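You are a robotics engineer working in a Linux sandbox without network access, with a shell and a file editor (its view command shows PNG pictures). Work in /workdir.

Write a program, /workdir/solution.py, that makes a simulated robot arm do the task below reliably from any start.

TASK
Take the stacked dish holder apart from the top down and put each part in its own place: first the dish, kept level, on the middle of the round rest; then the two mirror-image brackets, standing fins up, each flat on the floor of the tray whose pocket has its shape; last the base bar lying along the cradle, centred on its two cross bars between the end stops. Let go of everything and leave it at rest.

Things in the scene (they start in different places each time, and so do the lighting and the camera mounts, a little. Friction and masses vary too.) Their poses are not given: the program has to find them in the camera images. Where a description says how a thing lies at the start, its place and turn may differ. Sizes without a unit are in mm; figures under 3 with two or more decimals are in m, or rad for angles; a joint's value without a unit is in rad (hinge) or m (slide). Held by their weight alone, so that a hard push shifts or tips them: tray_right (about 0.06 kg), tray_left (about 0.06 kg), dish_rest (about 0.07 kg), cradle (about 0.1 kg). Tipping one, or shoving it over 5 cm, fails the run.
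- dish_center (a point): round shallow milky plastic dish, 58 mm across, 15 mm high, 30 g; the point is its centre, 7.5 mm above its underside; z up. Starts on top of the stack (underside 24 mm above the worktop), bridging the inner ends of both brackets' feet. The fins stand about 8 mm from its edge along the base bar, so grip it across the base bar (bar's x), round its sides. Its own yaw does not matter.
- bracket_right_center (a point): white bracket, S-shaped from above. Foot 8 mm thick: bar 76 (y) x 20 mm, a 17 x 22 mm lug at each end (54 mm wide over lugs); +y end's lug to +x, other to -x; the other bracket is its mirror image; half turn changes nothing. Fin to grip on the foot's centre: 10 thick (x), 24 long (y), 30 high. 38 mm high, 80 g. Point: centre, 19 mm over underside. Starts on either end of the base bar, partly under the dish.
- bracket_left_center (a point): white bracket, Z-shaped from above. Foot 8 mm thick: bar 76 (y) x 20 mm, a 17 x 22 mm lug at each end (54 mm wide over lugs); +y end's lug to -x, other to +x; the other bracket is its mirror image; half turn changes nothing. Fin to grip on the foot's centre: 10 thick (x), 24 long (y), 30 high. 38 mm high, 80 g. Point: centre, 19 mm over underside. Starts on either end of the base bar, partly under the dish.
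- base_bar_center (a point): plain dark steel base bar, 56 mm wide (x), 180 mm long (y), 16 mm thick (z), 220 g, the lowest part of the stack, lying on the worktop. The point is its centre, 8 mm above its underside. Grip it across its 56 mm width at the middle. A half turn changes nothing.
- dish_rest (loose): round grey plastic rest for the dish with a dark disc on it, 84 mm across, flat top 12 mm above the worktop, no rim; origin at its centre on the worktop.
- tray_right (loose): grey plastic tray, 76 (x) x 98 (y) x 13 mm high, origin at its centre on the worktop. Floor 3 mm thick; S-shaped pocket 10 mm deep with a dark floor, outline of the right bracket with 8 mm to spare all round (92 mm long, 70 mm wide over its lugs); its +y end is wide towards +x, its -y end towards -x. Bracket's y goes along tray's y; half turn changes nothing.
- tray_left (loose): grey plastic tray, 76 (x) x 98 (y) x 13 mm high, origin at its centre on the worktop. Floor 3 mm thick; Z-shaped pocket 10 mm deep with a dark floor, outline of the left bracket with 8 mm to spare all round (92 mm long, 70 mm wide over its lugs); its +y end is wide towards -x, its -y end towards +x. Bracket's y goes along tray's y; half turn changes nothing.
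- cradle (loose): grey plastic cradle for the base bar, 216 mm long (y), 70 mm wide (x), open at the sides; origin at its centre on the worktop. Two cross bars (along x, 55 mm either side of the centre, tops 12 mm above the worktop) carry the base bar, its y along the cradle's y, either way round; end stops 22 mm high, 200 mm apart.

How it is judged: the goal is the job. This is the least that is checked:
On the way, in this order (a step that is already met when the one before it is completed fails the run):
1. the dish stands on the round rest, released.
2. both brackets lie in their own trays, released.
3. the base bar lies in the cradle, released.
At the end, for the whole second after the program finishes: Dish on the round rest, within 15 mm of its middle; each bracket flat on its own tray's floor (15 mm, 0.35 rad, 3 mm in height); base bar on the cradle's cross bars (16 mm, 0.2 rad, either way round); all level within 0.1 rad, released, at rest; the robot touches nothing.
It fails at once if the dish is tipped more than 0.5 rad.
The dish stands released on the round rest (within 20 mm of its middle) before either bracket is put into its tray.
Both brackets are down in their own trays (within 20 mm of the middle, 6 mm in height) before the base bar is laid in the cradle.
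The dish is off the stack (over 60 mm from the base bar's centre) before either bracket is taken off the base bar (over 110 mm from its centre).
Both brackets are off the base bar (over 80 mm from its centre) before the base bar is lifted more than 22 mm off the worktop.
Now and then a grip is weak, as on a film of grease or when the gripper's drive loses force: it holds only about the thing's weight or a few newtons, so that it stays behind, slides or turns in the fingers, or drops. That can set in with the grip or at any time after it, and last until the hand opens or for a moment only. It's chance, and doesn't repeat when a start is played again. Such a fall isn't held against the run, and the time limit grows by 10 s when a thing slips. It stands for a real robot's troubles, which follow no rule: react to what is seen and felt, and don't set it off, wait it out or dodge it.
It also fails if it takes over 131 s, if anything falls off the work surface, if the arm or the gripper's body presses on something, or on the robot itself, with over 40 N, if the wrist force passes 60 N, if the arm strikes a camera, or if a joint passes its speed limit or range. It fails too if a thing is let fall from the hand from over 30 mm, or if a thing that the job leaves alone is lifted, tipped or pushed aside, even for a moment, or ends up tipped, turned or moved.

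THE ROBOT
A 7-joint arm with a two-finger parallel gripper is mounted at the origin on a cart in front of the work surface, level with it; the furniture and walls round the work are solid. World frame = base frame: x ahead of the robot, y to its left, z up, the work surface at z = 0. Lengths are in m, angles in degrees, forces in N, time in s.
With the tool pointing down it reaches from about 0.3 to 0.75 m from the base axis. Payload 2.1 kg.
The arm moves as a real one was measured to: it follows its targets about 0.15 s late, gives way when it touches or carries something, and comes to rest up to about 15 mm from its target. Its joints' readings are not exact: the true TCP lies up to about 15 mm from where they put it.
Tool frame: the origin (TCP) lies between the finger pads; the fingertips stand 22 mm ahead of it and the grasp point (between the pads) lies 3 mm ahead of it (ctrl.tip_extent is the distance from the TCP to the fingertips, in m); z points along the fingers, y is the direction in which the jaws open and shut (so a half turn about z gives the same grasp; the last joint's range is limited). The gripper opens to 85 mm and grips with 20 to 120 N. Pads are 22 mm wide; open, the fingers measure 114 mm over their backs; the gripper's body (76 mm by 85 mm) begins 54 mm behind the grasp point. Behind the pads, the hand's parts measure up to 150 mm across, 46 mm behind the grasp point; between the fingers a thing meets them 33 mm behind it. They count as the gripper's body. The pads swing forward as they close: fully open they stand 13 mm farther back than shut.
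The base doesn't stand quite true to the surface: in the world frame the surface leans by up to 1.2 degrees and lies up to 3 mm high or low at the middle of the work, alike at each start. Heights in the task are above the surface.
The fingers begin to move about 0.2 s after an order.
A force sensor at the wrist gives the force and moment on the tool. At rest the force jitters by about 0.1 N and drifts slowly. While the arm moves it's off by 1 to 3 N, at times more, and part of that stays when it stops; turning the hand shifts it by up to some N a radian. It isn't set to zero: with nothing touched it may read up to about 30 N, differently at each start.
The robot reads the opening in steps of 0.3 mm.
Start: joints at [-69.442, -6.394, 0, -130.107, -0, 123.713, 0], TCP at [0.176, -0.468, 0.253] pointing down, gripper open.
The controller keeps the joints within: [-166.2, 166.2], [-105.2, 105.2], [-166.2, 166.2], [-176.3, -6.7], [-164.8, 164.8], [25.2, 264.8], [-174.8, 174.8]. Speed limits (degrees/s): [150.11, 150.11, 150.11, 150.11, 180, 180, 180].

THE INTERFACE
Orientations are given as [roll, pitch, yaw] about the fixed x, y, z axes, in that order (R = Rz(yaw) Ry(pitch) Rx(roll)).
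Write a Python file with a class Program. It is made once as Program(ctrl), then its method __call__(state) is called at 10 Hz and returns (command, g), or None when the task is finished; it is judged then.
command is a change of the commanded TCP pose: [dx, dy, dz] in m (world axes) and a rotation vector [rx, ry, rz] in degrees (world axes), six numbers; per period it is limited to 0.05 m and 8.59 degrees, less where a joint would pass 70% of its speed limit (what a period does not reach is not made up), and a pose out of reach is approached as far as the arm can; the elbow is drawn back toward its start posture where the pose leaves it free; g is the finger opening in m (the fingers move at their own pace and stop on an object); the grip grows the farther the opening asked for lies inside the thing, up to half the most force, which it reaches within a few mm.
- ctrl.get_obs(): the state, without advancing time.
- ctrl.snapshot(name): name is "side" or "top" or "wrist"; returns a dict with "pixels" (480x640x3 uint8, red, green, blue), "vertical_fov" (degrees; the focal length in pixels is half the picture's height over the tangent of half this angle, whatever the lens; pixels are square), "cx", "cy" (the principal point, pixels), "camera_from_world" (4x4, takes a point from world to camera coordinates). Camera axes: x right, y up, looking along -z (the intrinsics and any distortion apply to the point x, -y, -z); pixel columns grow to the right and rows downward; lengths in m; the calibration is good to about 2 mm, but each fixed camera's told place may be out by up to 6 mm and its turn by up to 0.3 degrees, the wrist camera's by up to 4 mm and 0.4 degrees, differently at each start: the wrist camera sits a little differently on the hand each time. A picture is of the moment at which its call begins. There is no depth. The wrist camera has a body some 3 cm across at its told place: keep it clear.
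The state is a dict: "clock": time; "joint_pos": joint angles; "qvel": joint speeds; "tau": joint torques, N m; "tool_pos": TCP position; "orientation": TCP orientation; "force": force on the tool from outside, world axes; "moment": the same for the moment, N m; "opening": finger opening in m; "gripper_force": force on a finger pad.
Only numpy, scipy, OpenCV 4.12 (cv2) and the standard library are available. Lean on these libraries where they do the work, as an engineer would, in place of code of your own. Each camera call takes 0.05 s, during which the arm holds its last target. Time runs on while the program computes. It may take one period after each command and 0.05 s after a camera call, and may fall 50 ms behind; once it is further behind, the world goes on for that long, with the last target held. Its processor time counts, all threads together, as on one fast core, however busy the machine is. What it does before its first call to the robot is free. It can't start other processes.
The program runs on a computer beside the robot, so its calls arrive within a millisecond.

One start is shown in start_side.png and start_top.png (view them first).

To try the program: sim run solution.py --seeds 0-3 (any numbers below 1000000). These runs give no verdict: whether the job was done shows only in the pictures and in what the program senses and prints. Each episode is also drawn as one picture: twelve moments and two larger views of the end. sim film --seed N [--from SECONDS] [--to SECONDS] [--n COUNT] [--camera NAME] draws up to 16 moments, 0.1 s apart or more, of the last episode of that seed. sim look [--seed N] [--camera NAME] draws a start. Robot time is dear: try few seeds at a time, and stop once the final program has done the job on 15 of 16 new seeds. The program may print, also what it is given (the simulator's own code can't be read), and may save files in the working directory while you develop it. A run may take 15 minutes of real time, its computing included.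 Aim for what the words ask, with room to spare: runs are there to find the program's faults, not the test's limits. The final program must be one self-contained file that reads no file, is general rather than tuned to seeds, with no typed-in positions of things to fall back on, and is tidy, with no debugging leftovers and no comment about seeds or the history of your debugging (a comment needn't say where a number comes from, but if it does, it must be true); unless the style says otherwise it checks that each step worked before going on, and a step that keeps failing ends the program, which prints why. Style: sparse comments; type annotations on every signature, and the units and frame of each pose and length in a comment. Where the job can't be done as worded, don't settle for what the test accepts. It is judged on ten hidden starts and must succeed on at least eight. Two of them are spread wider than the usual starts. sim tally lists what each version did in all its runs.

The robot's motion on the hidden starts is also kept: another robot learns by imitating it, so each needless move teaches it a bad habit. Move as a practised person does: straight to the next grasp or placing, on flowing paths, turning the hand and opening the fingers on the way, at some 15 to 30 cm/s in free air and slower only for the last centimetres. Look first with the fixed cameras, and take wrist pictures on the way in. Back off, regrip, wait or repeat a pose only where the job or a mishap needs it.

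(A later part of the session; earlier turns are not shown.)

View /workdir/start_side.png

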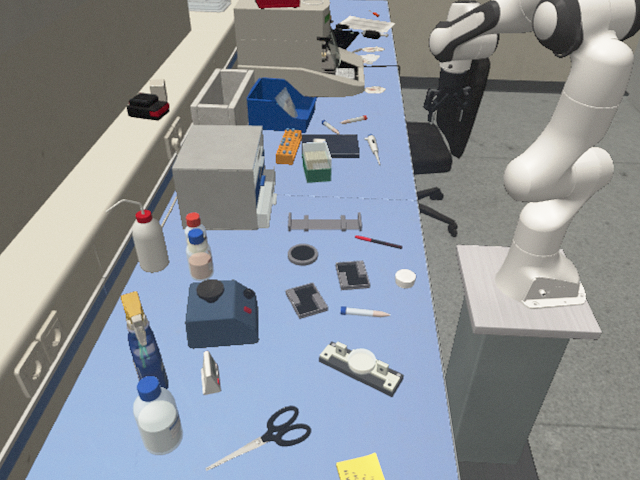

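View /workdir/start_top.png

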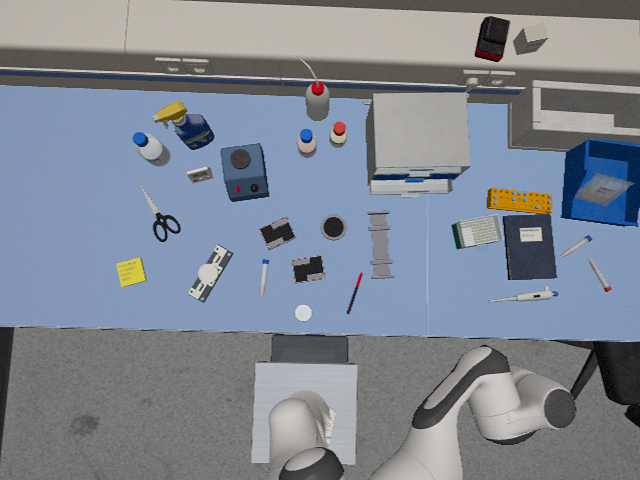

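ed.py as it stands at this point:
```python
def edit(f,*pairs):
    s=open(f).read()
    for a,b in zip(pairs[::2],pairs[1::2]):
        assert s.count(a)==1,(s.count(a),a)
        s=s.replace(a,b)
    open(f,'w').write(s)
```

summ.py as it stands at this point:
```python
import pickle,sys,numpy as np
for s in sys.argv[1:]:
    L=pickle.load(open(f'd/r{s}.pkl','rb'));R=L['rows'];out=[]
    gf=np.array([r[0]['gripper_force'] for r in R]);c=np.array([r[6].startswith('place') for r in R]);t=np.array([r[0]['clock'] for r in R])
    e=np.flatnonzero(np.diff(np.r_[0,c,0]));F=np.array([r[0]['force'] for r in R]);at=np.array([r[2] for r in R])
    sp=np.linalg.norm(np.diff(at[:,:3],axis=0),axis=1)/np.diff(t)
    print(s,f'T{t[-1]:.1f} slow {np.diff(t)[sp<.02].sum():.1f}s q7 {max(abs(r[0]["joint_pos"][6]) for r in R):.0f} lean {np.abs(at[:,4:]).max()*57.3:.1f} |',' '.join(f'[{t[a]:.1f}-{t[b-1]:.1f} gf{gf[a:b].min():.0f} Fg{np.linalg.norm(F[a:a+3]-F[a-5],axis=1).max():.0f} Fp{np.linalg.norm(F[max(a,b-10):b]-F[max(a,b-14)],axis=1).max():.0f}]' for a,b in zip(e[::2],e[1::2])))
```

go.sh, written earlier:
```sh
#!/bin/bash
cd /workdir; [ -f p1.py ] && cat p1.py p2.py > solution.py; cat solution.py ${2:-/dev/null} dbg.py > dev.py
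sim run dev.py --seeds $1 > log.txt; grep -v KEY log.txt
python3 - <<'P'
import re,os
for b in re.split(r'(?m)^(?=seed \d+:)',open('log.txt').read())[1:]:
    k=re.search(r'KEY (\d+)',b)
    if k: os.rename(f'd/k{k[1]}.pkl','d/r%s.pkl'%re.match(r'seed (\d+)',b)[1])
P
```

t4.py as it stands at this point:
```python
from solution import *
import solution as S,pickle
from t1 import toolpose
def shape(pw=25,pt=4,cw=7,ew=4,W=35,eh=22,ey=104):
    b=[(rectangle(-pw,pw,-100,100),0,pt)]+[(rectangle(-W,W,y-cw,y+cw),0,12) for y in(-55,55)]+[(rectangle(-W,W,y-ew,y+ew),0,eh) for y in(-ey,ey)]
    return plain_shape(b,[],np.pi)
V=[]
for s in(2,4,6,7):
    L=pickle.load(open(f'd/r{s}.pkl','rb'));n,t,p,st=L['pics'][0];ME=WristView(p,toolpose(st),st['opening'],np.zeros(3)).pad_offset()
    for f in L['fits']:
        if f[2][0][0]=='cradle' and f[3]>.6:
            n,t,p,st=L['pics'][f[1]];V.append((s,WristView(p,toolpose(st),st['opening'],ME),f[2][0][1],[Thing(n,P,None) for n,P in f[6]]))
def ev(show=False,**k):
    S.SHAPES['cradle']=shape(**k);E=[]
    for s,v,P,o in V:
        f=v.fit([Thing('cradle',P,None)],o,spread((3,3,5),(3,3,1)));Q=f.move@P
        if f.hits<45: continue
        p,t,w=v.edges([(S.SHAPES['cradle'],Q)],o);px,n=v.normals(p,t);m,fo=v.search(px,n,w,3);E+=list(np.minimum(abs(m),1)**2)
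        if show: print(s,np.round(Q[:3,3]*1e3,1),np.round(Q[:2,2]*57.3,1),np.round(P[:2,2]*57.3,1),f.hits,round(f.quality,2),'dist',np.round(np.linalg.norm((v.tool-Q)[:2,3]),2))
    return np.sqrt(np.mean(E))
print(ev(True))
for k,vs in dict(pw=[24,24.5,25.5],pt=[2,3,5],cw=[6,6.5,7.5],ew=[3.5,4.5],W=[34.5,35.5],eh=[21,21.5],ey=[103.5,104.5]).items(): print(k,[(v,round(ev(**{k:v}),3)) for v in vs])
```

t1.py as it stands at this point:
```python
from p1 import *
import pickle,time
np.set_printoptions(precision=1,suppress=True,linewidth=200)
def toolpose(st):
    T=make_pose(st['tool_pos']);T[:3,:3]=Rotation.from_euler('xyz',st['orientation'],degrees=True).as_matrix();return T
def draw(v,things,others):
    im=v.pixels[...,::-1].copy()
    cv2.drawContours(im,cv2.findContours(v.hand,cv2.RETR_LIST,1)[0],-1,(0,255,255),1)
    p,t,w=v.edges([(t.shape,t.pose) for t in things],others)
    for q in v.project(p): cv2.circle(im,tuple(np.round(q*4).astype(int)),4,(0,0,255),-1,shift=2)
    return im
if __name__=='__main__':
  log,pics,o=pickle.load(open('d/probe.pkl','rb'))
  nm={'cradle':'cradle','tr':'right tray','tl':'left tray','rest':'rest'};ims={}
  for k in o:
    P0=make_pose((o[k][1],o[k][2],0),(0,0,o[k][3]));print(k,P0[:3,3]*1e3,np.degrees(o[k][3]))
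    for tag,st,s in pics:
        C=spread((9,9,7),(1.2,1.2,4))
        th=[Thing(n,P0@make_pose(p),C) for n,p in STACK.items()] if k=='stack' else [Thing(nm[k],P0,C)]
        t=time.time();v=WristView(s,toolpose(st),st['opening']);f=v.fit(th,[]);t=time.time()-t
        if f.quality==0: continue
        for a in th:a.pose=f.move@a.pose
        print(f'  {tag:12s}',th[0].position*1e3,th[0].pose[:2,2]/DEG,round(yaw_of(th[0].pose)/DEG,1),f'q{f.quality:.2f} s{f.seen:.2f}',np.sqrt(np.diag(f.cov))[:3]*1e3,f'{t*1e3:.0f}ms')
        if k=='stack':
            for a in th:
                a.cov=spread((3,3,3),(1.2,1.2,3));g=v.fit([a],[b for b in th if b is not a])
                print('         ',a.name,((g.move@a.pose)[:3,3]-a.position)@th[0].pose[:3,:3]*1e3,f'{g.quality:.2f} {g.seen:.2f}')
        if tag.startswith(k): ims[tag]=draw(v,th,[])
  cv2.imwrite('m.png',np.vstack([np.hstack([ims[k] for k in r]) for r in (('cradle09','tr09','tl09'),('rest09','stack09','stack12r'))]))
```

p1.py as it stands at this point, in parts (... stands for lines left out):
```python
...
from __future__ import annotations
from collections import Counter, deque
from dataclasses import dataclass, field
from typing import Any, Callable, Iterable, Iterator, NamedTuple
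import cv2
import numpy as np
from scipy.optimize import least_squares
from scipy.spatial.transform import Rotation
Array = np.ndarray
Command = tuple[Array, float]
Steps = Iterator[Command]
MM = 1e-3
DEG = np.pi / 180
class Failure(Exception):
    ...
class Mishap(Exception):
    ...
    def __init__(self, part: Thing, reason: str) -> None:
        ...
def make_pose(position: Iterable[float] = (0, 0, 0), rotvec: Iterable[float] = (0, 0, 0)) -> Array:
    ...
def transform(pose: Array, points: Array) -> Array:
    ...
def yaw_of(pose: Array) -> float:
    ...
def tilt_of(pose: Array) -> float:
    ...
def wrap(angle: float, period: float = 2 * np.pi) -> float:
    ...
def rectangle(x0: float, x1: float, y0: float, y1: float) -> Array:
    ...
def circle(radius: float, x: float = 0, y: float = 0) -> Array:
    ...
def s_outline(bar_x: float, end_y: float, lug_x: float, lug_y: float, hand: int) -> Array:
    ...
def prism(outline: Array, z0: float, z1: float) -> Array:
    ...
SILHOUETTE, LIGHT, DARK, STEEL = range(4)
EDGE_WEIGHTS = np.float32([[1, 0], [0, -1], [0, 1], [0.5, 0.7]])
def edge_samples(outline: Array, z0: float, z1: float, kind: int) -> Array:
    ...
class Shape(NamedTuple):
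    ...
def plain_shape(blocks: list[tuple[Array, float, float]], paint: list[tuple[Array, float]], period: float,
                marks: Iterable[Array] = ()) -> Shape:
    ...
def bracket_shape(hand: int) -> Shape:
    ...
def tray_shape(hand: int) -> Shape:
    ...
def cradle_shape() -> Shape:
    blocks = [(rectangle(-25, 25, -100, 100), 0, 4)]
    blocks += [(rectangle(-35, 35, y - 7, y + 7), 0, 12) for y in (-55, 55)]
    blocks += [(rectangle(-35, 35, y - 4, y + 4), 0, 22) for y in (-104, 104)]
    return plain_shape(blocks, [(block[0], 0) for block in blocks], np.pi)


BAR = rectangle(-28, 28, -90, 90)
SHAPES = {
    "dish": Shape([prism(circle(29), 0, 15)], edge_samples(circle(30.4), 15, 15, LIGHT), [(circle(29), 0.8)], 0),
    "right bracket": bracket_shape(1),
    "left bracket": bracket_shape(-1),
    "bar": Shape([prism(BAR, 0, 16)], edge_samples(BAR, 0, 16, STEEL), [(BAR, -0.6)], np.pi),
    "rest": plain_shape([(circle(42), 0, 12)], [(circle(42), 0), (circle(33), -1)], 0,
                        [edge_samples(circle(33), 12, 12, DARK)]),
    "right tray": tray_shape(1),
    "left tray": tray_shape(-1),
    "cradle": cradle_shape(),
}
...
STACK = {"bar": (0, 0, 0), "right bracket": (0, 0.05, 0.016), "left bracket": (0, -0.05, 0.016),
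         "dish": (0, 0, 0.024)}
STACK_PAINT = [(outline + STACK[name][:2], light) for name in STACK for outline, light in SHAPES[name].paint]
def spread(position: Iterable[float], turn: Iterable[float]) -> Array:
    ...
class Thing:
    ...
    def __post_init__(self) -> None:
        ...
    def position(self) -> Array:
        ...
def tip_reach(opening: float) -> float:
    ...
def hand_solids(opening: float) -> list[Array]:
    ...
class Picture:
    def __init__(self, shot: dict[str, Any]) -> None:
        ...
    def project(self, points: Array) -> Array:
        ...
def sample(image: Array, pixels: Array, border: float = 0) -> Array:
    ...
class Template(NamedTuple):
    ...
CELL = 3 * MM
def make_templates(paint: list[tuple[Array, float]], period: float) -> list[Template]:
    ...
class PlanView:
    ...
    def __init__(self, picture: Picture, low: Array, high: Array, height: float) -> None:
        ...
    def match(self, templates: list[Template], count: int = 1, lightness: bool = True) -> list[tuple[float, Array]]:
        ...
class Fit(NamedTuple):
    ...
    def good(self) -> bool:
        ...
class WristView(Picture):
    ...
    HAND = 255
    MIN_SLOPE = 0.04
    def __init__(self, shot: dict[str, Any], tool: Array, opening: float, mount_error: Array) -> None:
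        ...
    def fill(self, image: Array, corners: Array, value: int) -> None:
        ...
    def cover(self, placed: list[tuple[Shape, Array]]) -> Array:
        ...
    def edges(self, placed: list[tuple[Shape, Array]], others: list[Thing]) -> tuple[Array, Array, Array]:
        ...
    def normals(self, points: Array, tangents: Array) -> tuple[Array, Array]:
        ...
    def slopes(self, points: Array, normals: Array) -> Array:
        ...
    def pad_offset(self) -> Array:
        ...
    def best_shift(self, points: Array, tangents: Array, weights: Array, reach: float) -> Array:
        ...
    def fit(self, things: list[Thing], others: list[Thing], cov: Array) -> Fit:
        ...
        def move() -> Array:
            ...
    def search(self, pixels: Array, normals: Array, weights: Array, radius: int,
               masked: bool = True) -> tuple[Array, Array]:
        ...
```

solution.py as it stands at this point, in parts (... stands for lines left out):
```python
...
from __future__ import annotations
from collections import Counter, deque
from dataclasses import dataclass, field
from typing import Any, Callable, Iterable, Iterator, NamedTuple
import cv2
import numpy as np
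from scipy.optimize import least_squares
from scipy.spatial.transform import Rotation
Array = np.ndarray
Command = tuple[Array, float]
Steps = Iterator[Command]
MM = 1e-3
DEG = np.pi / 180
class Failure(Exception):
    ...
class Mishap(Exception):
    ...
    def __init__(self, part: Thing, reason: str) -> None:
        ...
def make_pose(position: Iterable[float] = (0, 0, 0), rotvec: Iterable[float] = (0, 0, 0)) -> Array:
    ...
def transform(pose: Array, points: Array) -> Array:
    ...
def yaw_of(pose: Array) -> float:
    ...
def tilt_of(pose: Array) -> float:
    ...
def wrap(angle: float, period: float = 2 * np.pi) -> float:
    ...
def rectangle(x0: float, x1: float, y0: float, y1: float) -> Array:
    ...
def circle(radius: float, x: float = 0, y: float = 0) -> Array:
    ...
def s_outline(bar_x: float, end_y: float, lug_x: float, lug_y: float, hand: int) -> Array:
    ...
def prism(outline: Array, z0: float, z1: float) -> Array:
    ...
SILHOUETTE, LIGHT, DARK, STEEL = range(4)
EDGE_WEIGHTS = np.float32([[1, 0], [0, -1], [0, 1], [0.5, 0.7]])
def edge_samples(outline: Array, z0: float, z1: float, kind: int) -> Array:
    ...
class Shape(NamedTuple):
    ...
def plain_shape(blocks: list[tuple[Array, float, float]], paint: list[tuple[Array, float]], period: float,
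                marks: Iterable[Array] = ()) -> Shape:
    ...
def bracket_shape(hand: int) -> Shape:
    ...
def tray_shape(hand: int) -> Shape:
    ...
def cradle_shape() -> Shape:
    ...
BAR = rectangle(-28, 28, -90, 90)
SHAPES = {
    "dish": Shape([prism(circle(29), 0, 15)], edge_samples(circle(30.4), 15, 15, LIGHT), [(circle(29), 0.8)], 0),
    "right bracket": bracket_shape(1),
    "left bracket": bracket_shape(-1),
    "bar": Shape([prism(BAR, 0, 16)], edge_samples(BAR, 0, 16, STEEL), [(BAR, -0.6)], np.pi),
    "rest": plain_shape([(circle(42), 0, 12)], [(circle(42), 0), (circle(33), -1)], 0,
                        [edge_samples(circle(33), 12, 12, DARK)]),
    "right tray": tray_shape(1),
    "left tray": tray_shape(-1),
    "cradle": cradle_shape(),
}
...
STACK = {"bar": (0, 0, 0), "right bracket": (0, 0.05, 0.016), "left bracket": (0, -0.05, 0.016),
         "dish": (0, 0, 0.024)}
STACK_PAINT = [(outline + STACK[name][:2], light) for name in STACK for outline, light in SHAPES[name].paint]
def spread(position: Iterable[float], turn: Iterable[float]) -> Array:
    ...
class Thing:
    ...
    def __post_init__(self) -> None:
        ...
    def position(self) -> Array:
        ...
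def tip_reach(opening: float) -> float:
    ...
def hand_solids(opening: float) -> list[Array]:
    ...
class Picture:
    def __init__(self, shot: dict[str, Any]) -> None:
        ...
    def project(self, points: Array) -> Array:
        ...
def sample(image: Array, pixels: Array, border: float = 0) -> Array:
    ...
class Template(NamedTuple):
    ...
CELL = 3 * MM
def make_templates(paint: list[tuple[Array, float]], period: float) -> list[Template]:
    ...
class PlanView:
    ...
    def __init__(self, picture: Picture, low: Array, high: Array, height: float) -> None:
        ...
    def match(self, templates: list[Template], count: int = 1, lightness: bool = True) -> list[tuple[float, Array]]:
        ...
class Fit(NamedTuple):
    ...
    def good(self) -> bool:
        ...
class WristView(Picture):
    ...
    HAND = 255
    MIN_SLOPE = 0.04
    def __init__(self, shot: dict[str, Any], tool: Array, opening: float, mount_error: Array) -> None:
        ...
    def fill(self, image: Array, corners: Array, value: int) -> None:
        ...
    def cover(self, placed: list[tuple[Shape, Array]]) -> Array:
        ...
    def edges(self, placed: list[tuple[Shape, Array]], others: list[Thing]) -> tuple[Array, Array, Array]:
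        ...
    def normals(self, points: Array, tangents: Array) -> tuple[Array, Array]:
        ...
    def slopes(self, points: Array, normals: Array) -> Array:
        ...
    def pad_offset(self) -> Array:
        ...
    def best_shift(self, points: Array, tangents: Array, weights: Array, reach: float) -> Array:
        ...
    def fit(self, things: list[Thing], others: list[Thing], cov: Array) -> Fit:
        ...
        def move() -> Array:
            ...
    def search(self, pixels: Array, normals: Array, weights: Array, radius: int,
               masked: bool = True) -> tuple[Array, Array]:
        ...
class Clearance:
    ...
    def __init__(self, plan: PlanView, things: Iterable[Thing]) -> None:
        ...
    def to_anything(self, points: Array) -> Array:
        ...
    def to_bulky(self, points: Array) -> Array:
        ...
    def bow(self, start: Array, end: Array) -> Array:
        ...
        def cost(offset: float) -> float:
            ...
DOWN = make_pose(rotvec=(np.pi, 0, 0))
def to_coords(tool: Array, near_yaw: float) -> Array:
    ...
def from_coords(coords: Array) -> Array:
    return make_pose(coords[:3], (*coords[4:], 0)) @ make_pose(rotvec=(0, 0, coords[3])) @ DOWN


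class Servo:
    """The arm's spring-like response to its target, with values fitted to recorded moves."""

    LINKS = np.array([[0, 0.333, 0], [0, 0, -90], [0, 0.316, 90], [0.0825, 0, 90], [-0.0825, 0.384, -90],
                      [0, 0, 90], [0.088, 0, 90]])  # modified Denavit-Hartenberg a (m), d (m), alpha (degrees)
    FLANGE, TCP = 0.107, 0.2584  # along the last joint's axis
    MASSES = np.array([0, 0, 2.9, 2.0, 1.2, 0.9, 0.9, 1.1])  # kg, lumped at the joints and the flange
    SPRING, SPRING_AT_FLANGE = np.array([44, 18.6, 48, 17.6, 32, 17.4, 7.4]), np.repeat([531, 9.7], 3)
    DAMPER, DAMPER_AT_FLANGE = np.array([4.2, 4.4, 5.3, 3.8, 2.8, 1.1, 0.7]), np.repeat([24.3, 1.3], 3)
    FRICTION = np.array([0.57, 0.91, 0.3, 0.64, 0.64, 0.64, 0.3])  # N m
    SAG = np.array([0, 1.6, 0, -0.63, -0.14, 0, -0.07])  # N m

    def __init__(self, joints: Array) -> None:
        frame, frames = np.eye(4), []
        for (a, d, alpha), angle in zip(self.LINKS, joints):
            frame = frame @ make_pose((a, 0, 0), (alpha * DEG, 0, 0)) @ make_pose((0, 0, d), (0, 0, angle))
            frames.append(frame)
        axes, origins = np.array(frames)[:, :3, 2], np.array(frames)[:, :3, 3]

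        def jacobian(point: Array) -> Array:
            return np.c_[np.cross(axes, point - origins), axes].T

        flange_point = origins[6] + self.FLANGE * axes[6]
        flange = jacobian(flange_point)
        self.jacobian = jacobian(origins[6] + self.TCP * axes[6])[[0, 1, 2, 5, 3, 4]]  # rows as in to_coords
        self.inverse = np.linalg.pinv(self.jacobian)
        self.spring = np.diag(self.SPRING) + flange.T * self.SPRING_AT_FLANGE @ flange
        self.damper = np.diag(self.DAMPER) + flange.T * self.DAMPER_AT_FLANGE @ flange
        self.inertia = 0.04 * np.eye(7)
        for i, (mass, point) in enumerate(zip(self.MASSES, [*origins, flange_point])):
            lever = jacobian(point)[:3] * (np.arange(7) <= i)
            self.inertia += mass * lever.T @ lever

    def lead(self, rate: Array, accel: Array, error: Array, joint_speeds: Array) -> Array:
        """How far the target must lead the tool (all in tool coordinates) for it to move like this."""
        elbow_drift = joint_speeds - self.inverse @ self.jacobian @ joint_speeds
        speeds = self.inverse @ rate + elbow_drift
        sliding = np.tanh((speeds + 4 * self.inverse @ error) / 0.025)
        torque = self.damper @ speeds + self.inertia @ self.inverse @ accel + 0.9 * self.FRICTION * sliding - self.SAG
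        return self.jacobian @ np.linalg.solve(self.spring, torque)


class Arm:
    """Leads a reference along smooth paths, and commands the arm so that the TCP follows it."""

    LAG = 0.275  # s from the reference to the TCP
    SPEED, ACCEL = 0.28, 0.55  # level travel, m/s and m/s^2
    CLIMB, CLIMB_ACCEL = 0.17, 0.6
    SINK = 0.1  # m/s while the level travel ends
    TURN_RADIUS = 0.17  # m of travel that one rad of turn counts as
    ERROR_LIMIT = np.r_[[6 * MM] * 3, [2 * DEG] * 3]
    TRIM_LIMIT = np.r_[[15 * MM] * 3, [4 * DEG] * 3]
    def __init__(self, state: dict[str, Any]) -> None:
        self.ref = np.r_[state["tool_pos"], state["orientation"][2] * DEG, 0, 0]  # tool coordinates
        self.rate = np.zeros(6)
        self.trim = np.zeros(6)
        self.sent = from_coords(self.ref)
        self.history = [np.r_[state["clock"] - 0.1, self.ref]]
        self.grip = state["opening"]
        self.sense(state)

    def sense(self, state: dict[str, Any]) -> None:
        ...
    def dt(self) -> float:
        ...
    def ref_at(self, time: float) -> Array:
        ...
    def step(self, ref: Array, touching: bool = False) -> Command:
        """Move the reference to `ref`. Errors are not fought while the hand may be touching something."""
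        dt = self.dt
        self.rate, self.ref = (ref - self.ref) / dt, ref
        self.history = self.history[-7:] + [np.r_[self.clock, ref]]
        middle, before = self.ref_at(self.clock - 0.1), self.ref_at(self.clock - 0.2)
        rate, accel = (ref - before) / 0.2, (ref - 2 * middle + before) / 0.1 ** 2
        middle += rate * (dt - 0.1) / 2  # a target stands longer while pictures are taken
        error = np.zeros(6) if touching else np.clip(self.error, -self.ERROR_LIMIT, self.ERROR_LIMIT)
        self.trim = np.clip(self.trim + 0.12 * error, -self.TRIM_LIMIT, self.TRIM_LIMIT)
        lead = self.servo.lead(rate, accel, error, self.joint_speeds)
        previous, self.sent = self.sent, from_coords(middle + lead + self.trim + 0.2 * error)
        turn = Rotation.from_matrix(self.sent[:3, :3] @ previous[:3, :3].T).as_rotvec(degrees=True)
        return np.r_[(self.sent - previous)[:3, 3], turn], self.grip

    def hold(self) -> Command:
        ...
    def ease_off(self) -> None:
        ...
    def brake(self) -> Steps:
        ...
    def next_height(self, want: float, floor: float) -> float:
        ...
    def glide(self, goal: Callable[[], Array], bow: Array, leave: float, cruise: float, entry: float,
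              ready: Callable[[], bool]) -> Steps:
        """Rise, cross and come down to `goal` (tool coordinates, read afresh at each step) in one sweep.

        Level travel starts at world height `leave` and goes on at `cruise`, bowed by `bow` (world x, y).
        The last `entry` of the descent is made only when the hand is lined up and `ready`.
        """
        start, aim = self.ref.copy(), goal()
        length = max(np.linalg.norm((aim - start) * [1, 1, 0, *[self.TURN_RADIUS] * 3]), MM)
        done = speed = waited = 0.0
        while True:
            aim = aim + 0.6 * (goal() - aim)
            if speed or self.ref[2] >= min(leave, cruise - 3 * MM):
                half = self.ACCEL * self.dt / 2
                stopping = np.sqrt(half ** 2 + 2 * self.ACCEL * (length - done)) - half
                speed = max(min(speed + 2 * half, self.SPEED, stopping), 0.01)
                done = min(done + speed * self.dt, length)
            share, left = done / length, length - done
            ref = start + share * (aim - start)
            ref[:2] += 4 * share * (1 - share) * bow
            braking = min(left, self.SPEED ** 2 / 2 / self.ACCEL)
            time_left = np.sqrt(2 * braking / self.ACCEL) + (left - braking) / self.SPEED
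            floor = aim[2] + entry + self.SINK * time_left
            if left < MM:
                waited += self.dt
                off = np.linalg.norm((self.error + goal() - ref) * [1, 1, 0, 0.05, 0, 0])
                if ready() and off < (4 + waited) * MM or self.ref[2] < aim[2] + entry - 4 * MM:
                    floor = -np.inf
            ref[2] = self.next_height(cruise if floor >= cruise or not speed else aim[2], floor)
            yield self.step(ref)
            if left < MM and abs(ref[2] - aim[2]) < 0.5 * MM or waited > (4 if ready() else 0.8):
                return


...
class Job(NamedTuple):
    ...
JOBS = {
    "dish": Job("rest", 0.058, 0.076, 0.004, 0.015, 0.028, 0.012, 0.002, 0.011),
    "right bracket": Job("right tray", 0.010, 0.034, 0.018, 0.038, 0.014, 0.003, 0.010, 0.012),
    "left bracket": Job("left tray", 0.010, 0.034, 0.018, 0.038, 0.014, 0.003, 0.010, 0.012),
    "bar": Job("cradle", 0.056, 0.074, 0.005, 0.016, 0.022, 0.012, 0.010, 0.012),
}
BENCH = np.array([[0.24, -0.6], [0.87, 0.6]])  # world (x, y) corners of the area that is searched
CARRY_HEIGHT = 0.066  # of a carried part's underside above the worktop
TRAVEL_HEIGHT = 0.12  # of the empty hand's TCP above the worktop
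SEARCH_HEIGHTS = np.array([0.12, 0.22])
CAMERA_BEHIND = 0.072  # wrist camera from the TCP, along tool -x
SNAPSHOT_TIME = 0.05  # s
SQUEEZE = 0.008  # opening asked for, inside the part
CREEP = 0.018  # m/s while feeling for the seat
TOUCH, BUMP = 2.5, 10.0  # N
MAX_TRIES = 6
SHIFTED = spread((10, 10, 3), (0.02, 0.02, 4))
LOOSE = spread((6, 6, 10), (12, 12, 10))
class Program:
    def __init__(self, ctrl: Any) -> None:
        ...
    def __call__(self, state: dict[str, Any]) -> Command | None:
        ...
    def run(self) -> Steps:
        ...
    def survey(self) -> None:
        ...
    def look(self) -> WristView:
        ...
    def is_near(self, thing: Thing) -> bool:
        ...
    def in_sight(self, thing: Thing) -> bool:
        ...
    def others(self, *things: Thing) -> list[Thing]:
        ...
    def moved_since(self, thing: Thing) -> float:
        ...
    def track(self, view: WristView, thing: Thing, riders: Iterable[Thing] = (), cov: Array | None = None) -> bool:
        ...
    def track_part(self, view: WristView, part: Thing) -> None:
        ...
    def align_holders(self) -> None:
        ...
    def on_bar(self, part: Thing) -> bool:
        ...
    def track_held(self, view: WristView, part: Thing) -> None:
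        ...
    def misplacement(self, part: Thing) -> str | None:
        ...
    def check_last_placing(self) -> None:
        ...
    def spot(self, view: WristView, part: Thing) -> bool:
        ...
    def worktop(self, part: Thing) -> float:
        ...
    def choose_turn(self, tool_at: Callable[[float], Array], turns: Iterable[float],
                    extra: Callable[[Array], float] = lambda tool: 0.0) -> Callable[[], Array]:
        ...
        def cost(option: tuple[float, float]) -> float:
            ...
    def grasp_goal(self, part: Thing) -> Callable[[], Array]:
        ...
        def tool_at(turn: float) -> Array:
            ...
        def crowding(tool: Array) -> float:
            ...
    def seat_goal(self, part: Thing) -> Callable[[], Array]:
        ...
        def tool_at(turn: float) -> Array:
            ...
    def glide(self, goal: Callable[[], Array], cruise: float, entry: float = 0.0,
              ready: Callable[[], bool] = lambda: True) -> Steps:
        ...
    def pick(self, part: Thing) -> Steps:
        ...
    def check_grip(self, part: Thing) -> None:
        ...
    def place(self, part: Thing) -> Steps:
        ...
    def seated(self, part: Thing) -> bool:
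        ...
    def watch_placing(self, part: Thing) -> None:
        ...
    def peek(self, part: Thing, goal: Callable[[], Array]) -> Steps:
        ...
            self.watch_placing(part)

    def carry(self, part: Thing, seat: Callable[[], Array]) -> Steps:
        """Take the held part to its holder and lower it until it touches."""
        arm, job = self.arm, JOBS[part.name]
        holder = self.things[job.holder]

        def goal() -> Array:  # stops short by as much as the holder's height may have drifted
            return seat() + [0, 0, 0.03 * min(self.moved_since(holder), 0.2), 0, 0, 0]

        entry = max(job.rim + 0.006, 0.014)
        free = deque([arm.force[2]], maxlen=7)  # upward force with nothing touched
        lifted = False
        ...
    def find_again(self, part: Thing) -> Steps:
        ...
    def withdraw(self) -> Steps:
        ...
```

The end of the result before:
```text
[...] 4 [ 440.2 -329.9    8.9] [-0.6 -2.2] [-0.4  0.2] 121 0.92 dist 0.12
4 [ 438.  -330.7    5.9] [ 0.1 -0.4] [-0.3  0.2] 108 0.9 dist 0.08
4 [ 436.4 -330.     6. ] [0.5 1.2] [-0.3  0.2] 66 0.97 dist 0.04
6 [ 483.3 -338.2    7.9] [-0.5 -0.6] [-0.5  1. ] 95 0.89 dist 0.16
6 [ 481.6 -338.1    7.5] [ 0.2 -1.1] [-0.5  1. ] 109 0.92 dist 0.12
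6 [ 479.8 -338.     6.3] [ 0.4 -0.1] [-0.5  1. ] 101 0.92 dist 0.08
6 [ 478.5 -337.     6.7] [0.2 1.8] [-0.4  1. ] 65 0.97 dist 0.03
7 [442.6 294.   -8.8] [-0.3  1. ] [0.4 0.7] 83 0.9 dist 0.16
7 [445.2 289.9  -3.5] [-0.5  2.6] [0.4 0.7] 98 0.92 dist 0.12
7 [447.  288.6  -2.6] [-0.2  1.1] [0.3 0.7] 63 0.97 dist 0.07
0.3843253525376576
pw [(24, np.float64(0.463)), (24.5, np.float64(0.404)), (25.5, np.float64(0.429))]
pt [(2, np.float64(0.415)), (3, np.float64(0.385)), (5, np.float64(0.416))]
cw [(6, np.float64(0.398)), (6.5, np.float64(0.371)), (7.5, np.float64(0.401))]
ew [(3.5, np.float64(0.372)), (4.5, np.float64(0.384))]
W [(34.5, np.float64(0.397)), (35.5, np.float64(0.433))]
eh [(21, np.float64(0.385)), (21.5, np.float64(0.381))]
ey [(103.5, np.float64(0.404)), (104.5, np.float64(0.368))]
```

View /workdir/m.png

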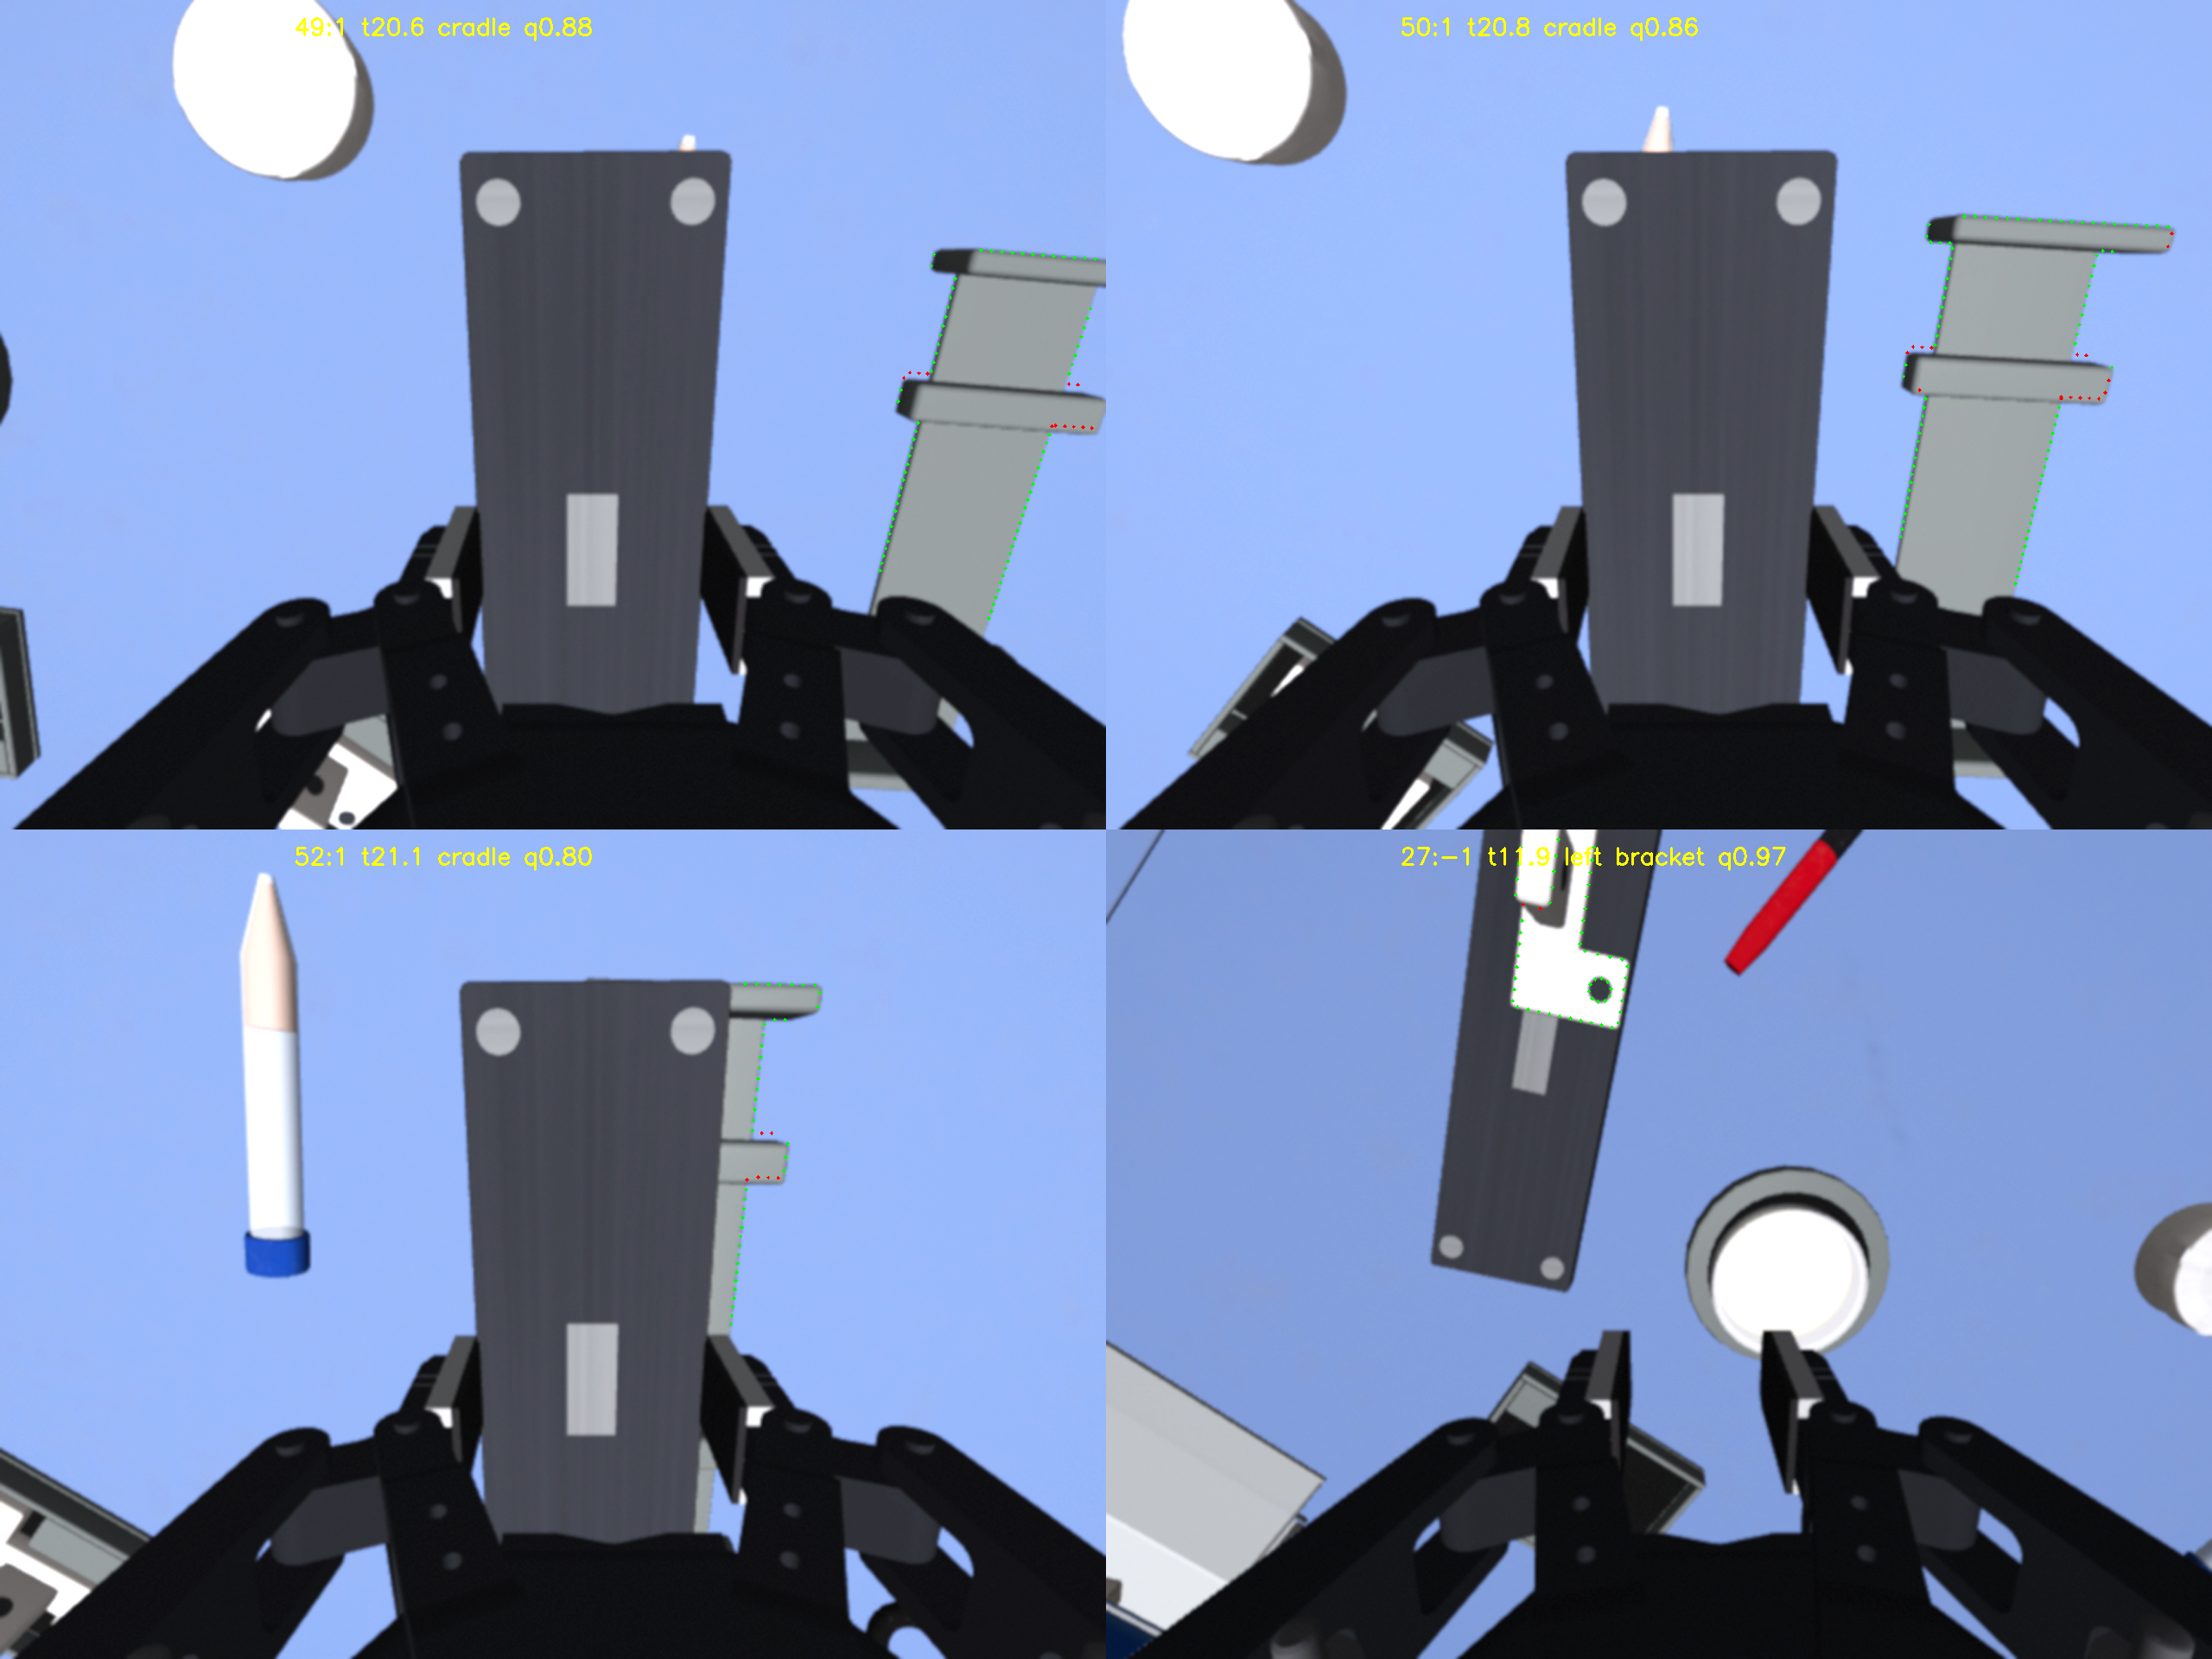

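```bash
cd /workdir; cat > t4.py <<'E'
from solution import *
import solution as S,pickle
from t1 import toolpose
cv2.setNumThreads(1)
def shape(pw=25,pt=4,cw=7,ew=4,W=35,rd=0,ey=104,p0=0):
    b=[(rectangle(-pw,pw,-100,100),p0,pt)]+[(rectangle(-W,W,y-cw,y+cw),rd,12-rd) for y in(-55,55)]+[(rectangle(-W,W,y-ew,y+ew),rd,22-rd) for y in(-ey,ey)]
    return plain_shape(b,[],np.pi)
V=[]
for s in(2,4,6,7):
    L=pickle.load(open(f'd/r{s}.pkl','rb'));n,t,p,st=L['pics'][0];ME=WristView(p,toolpose(st),st['opening'],np.zeros(3)).pad_offset()
    for f in L['fits']:
        if f[2][0][0]=='cradle' and f[4]>55:
            n,t,p,st=L['pics'][f[1]];V.append([s,WristView(p,toolpose(st),st['opening'],ME),f[2][0][1],[Thing(n,P,None) for n,P in f[6]]])
log,pics,o=pickle.load(open('d/probe.pkl','rb'))
for tag,st,p in pics:
    if tag in('cradle16','cradle09','cradleup_mv'): V.append([0,WristView(p,toolpose(st),st['opening'],np.zeros(3)),make_pose((.4555,-.376,.007),(0,0,98.8*DEG)),[]])
def ev(show=False,**k):
    S.SHAPES['cradle']=shape(**k);E=[]
    for a in V:
        s,v,P,o=a
        f=v.fit([Thing('cradle',P,None)],o,spread((2.3,2.3,8),(1.5,1.5,1)));Q=f.move@P
        p,t,w=v.edges([(S.SHAPES['cradle'],Q)],o);px,n=v.normals(p,t);m,fo=v.search(px,n,w,3);E+=list(np.minimum(abs(m),2)**2)
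        if show: print(s,np.round(Q[:3,3]*1e3,1),np.round(Q[:2,2]*57.3,1),np.round(P[:2,2]*57.3,1),f.hits,round(f.quality,2),'dist',np.round(np.linalg.norm((v.tool-Q)[:2,3]),2))
    return np.sqrt(np.mean(E))
k=dict(pw=25,pt=4,cw=7,ew=4,W=35,rd=0,ey=104,p0=0);b=ev(**k);print(b)
for st in(1,.5,.5,.25,.25):
    for n in k:
        for d in(-st,st):
            c={**k,n:k[n]+d};e=ev(**c)
            if e<b-.001:k,b=c,e;break
    print(b,k)
ev(True,**k)
E
OMP_NUM_THREADS=1 python3 t4.py
```

```text
0.5921384742784946
0.42893923566896136 {'pw': 25, 'pt': 3, 'cw': 7, 'ew': 4, 'W': 35, 'rd': 1, 'ey': 105, 'p0': 0}
0.36002143448509033 {'pw': 25, 'pt': 3, 'cw': 6.5, 'ew': 3.5, 'W': 35, 'rd': 0.5, 'ey': 105, 'p0': 0.5}
0.36002143448509033 {'pw': 25, 'pt': 3, 'cw': 6.5, 'ew': 3.5, 'W': 35, 'rd': 0.5, 'ey': 105, 'p0': 0.5}
0.326398412053245 {'pw': 25, 'pt': 2.75, 'cw': 6.5, 'ew': 3.5, 'W': 34.75, 'rd': 0.5, 'ey': 104.75, 'p0': 0.75}
0.2978676721893505 {'pw': 25, 'pt': 2.5, 'cw': 6.5, 'ew': 3.5, 'W': 34.75, 'rd': 0.75, 'ey': 104.5, 'p0': 0.75}
2 [ 494.4 -249.6    8. ] [-0.6  0.3] [-0.6  0.7] 124 0.99 dist 0.16
2 [ 493.1 -249.5    7.4] [-0.5  0.4] [-0.6  0.7] 113 0.98 dist 0.12
2 [ 491.6 -250.1    5.9] [-0.6 -0.1] [-0.6  0.7] 100 1.0 dist 0.07
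2 [ 490.4 -249.1    6.7] [-0.1  0.9] [-0.6  0.7] 63 1.0 dist 0.03
4 [ 441.7 -329.6   10.1] [-0.2  0.7] [-0.3  0.3] 151 1.0 dist 0.16
4 [ 440.3 -329.8    9.7] [-0.3  0.4] [-0.4  0.2] 132 1.0 dist 0.12
4 [ 438.5 -330.1    8.6] [0.1 0.4] [-0.3  0.2] 115 0.98 dist 0.08
4 [ 436.8 -329.9    8.4] [0.3 0.7] [-0.3  0.2] 65 1.0 dist 0.04
6 [ 483.5 -337.2    9.7] [-0.3  1.5] [-0.5  1. ] 107 1.0 dist 0.16
6 [ 481.8 -337.4    9.2] [0.1 1.1] [-0.5  1. ] 113 0.98 dist 0.12
6 [ 480.2 -337.3    8.8] [0.2 1. ] [-0.5  1. ] 107 1.0 dist 0.08
6 [ 478.8 -336.8    8.9] [0.2 1.4] [-0.4  1. ] 63 1.0 dist 0.03
7 [444.  290.7  -3.6] [-0.2  0. ] [0.4 0.7] 88 0.95 dist 0.16
7 [445.7 289.   -1.1] [-0.4  0.8] [0.4 0.7] 103 1.0 dist 0.11
7 [447.2 288.5  -0.8] [-0.4  0.7] [0.3 0.7] 63 0.98 dist 0.07
0 [ 455.  -377.5    8.2] [0.6 1.4] [0. 0.] 174 0.99 dist 0.01
0 [ 456.2 -375.     8.6] [0.5 1.4] [0. 0.] 147 1.0 dist 0.01
0 [ 455.8 -375.7    8.4] [0.6 1.5] [0. 0.] 171 0.99 dist 0.01
```

```bash
cd /workdir; python3 - <<'E'
from ed import edit
edit('p1.py','''    blocks = [(rectangle(-25, 25, -100, 100), 0, 4)]
    blocks += [(rectangle(-35, 35, y - 7, y + 7), 0, 12) for y in (-55, 55)]
    blocks += [(rectangle(-35, 35, y - 4, y + 4), 0, 22) for y in (-104, 104)]
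''','''    """Sizes as its rounded edges make it look."""
    blocks = [(rectangle(-25, 25, -101, 101), 0.7, 2.5)]
    blocks += [(rectangle(-34.8, 34.8, y - 6.5, y + 6.5), 0.7, 11.3) for y in (-55, 55)]
    blocks += [(rectangle(-34.8, 34.8, y - 3.5, y + 3.5), 0.7, 21.3) for y in (-104.5, 104.5)]
''','edge_samples(BAR, 0, 16, STEEL)','edge_samples(BAR, 0.6, 15.4, STEEL)')
edit('p2.py',
'''        previous, self.sent = self.sent, from_coords(middle + lead + self.trim + 0.2 * error)
        turn = Rotation.from_matrix(self.sent[:3, :3] @ previous[:3, :3].T).as_rotvec(degrees=True)
        return np.r_[(self.sent - previous)[:3, 3], turn], self.grip
''','''        change = middle + lead + self.trim + 0.2 * error - self.target
        change /= max(1, np.linalg.norm(change[:3]) / self.MAX_SHIFT, np.linalg.norm(change[3:]) / self.MAX_TURN,
                      np.max(np.abs(self.servo.inverse @ change) / self.MAX_JOINT_STEP))
        turn = (from_coords(self.target + change) @ from_coords(self.target).T)[:3, :3]
        self.target = self.target + change
        return np.r_[change[:3], Rotation.from_matrix(turn).as_rotvec(degrees=True)], self.grip
'''.replace("(from_coords(self.target + change) @ from_coords(self.target).T)[:3, :3]","from_coords(self.target + change)[:3, :3] @ from_coords(self.target)[:3, :3].T"),
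'self.sent = from_coords(self.ref)','self.target = self.ref.copy()  # as commanded so far',
'''    TURN_RADIUS = 0.17  # m of travel that one rad of turn counts as
''','''    TURN_RATE, LAST_JOINT_RATE = 60 * DEG, 80 * DEG  # per s
    MAX_SHIFT, MAX_TURN = 0.049, 8.5 * DEG  # per command, just inside the controller's limits
    MAX_JOINT_STEP = np.repeat([10, 12], [4, 3]) * DEG
''',
'''        length = max(np.linalg.norm((aim - start) * [1, 1, 0, *[self.TURN_RADIUS] * 3]), MM)
''','''        swing = np.arctan2(aim[1], aim[0]) - np.arctan2(start[1], start[0])
        length = max(np.linalg.norm((aim - start)[:2]), MM,  # turning counts as the travel that takes as long
                     np.linalg.norm((aim - start)[3:]) / self.TURN_RATE * self.SPEED,
                     abs(aim[3] - start[3] - swing) / self.LAST_JOINT_RATE * self.SPEED)
''',
'''            return seat() + [0, 0, 0.03 * min(self.moved_since(holder), 0.2), 0, 0, 0]''',
'''            doubt = np.sqrt(holder.cov[2, 2]) + 0.03 * self.moved_since(holder)
            return seat() + [0, 0, min(doubt, 6 * MM), 0, 0, 0]''','may have drifted','is in doubt')
E
./go.sh 8-13; python3 summ.py 8 9 10 11 12 13
```

```text
seed 8: ran (31.79 s, 0.69 s of it while the program computed)
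  peaks (forces smoothed over 0.04 s; joint_speed as a share of its limit): {'wrist_N': 11.42, 'joint_speed': 0.39}
  printed:
    9.0 lie dish: [2.2 0.8 1. ] yaw 0.0 tilt 0.5 q 1.00/49
    15.4 lie left bracket: [0.3 0.8 0.7] yaw -0.0 tilt 2.0 q 0.93/68
    22.6 lie right bracket: [-1.6 -1.7  1.1] yaw -0.5 tilt 2.6 q 0.86/60
    30.1 lie bar: [-0.1  0.3 -1.3] yaw 0.1 tilt 0.7 q 0.98/96
    All four parts are in their places.
seed 9: ran (26.56 s, 0.66 s of it while the program computed)
  peaks (forces smoothed over 0.04 s; joint_speed as a share of its limit): {'wrist_N': 11.9, 'joint_speed': 0.34}
  printed:
    6.9 lie dish: [ 1.8 -0.2  0.4] yaw -0.0 tilt 1.4 q 0.98/48
    12.1 lie left bracket: [-0.7 -1.2  0.5] yaw -0.2 tilt 1.2 q 0.88/61
    18.1 lie right bracket: [-0.3 -0.8  0.4] yaw 0.1 tilt 1.1 q 0.89/65
    24.9 lie bar: [-0.4 -1.7  2.2] yaw 0.1 tilt 1.9 q 0.97/91
    All four parts are in their places.
seed 10: ran (28.44 s, 0.69 s of it while the program computed)
  peaks (forces smoothed over 0.04 s; joint_speed as a share of its limit): {'wrist_N': 9.27, 'joint_speed': 0.37}
  printed:
    8.2 lie dish: [-1.5  0.4  0.5] yaw 0.0 tilt 0.9 q 1.00/49
    13.7 lie right bracket: [0.3 0.7 1.6] yaw 0.0 tilt 2.9 q 0.88/60
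    20.0 lie left bracket: [-0.9 -0.2  0.5] yaw -0.1 tilt 2.5 q 0.86/59
    26.7 lie bar: [ 0.2 -0.9 -1.6] yaw 0.4 tilt 1.0 q 0.93/89
    All four parts are in their places.
seed 11: ran (28.89 s, 0.74 s of it while the program computed)
  peaks (forces smoothed over 0.04 s; joint_speed as a share of its limit): {'wrist_N': 26.37, 'joint_speed': 0.49}
  printed:
    8.5 lie dish: [ 2.8 -1.   1.8] yaw -0.0 tilt 2.2 q 1.00/49
    14.1 lie left bracket: [-1.7 -1.2  0.4] yaw 0.4 tilt 2.6 q 0.86/63
    20.3 lie right bracket: [-1.9  1.2  1.8] yaw 0.4 tilt 1.4 q 0.84/59
    27.2 lie bar: [-3.6 -1.  -0.3] yaw 0.3 tilt 0.1 q 0.91/86
    All four parts are in their places.
seed 12: ran (25.14 s, 0.69 s of it while the program computed)
  peaks (forces smoothed over 0.04 s; joint_speed as a share of its limit): {'wrist_N': 13.55, 'joint_speed': 0.32}
  printed:
    6.2 lie dish: [ 0.4 -0.8  0.7] yaw -0.0 tilt 0.5 q 1.00/49
    10.8 lie left bracket: [-0.2  0.2  0.6] yaw 0.0 tilt 1.5 q 0.86/61
    16.5 lie right bracket: [0.3 0.5 0.6] yaw -0.1 tilt 1.5 q 0.89/65
    23.5 lie bar: [ 0.4 -2.   1. ] yaw 0.0 tilt 1.4 q 0.97/99
    All four parts are in their places.
seed 13: ran (27.02 s, 0.67 s of it while the program computed)
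  peaks (forces smoothed over 0.04 s; joint_speed as a share of its limit): {'wrist_N': 12.43, 'joint_speed': 0.5}
  printed:
    5.9 lie dish: [-2.6 -0.5 10.3] yaw 0.0 tilt 0.5 q 0.96/54
    6.6 lie dish: [ 0.2 -1.7 10.4] yaw 0.0 tilt 0.5 q 0.98/58
    7.3 lie dish: [-0.1 -1.1 10.7] yaw 0.0 tilt 0.3 q 0.98/56
    8.1 lie dish: [ 0.2 -0.8  2.8] yaw 0.0 tilt 1.6 q 0.96/47
    13.6 lie right bracket: [-0.   0.1  0.7] yaw -0.2 tilt 2.1 q 0.88/64
    19.0 lie left bracket: [ 0.7 -0.1  1. ] yaw -0.8 tilt 1.7 q 0.86/60
    25.3 lie bar: [-0.2 -2.3  0. ] yaw -0.2 tilt 0.6 q 0.96/90
    All four parts are in their places.
seed 8 drawn, picture: /workdir/pics/film_42_8.png
seed 9 drawn, picture: /workdir/pics/film_42_9.png
seed 10 drawn, picture: /workdir/pics/film_42_10.png
seed 11 drawn, picture: /workdir/pics/film_42_11.png
seed 12 drawn, picture: /workdir/pics/film_42_12.png
seed 13 drawn, picture: /workdir/pics/film_42_13.png
6 run
8 T30.4 slow 5.6s q7 110 lean 2.0 | [5.3-8.3 gf63 Fg3 Fp5] [11.2-14.8 gf60 Fg2 Fp4] [18.6-22.0 gf60 Fg2 Fp9] [25.3-29.5 gf68 Fg3 Fp4]
9 T25.2 slow 6.2s q7 103 lean 2.2 | [3.3-6.2 gf63 Fg1 Fp5] [8.9-11.5 gf59 Fg2 Fp6] [14.7-17.4 gf60 Fg2 Fp4] [20.0-24.3 gf26 Fg2 Fp4]
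10 T27.0 slow 5.5s q7 89 lean 1.6 | [4.6-7.5 gf63 Fg2 Fp5] [10.2-13.1 gf61 Fg2 Fp7] [16.4-19.4 gf60 Fg1 Fp10] [22.3-26.2 gf46 Fg2 Fp4]
11 T27.5 slow 5.2s q7 108 lean 1.4 | [5.2-7.8 gf63 Fg1 Fp22] [10.5-13.5 gf59 Fg2 Fp6] [16.2-19.6 gf59 Fg1 Fp8] [22.9-26.6 gf69 Fg2 Fp16]
12 T23.7 slow 5.9s q7 122 lean 2.2 | [3.4-5.6 gf63 Fg1 Fp8] [7.8-10.2 gf60 Fg2 Fp5] [13.1-15.8 gf23 Fg1 Fp4] [18.7-22.9 gf67 Fg2 Fp9]
13 T25.6 slow 6.7s q7 84 lean 1.2 | [3.3-7.5 gf63 Fg2 Fp9] [10.0-12.9 gf23 Fg2 Fp2] [15.8-18.3 gf60 Fg2 Fp5] [20.8-24.8 gf68 Fg3 Fp8]
```

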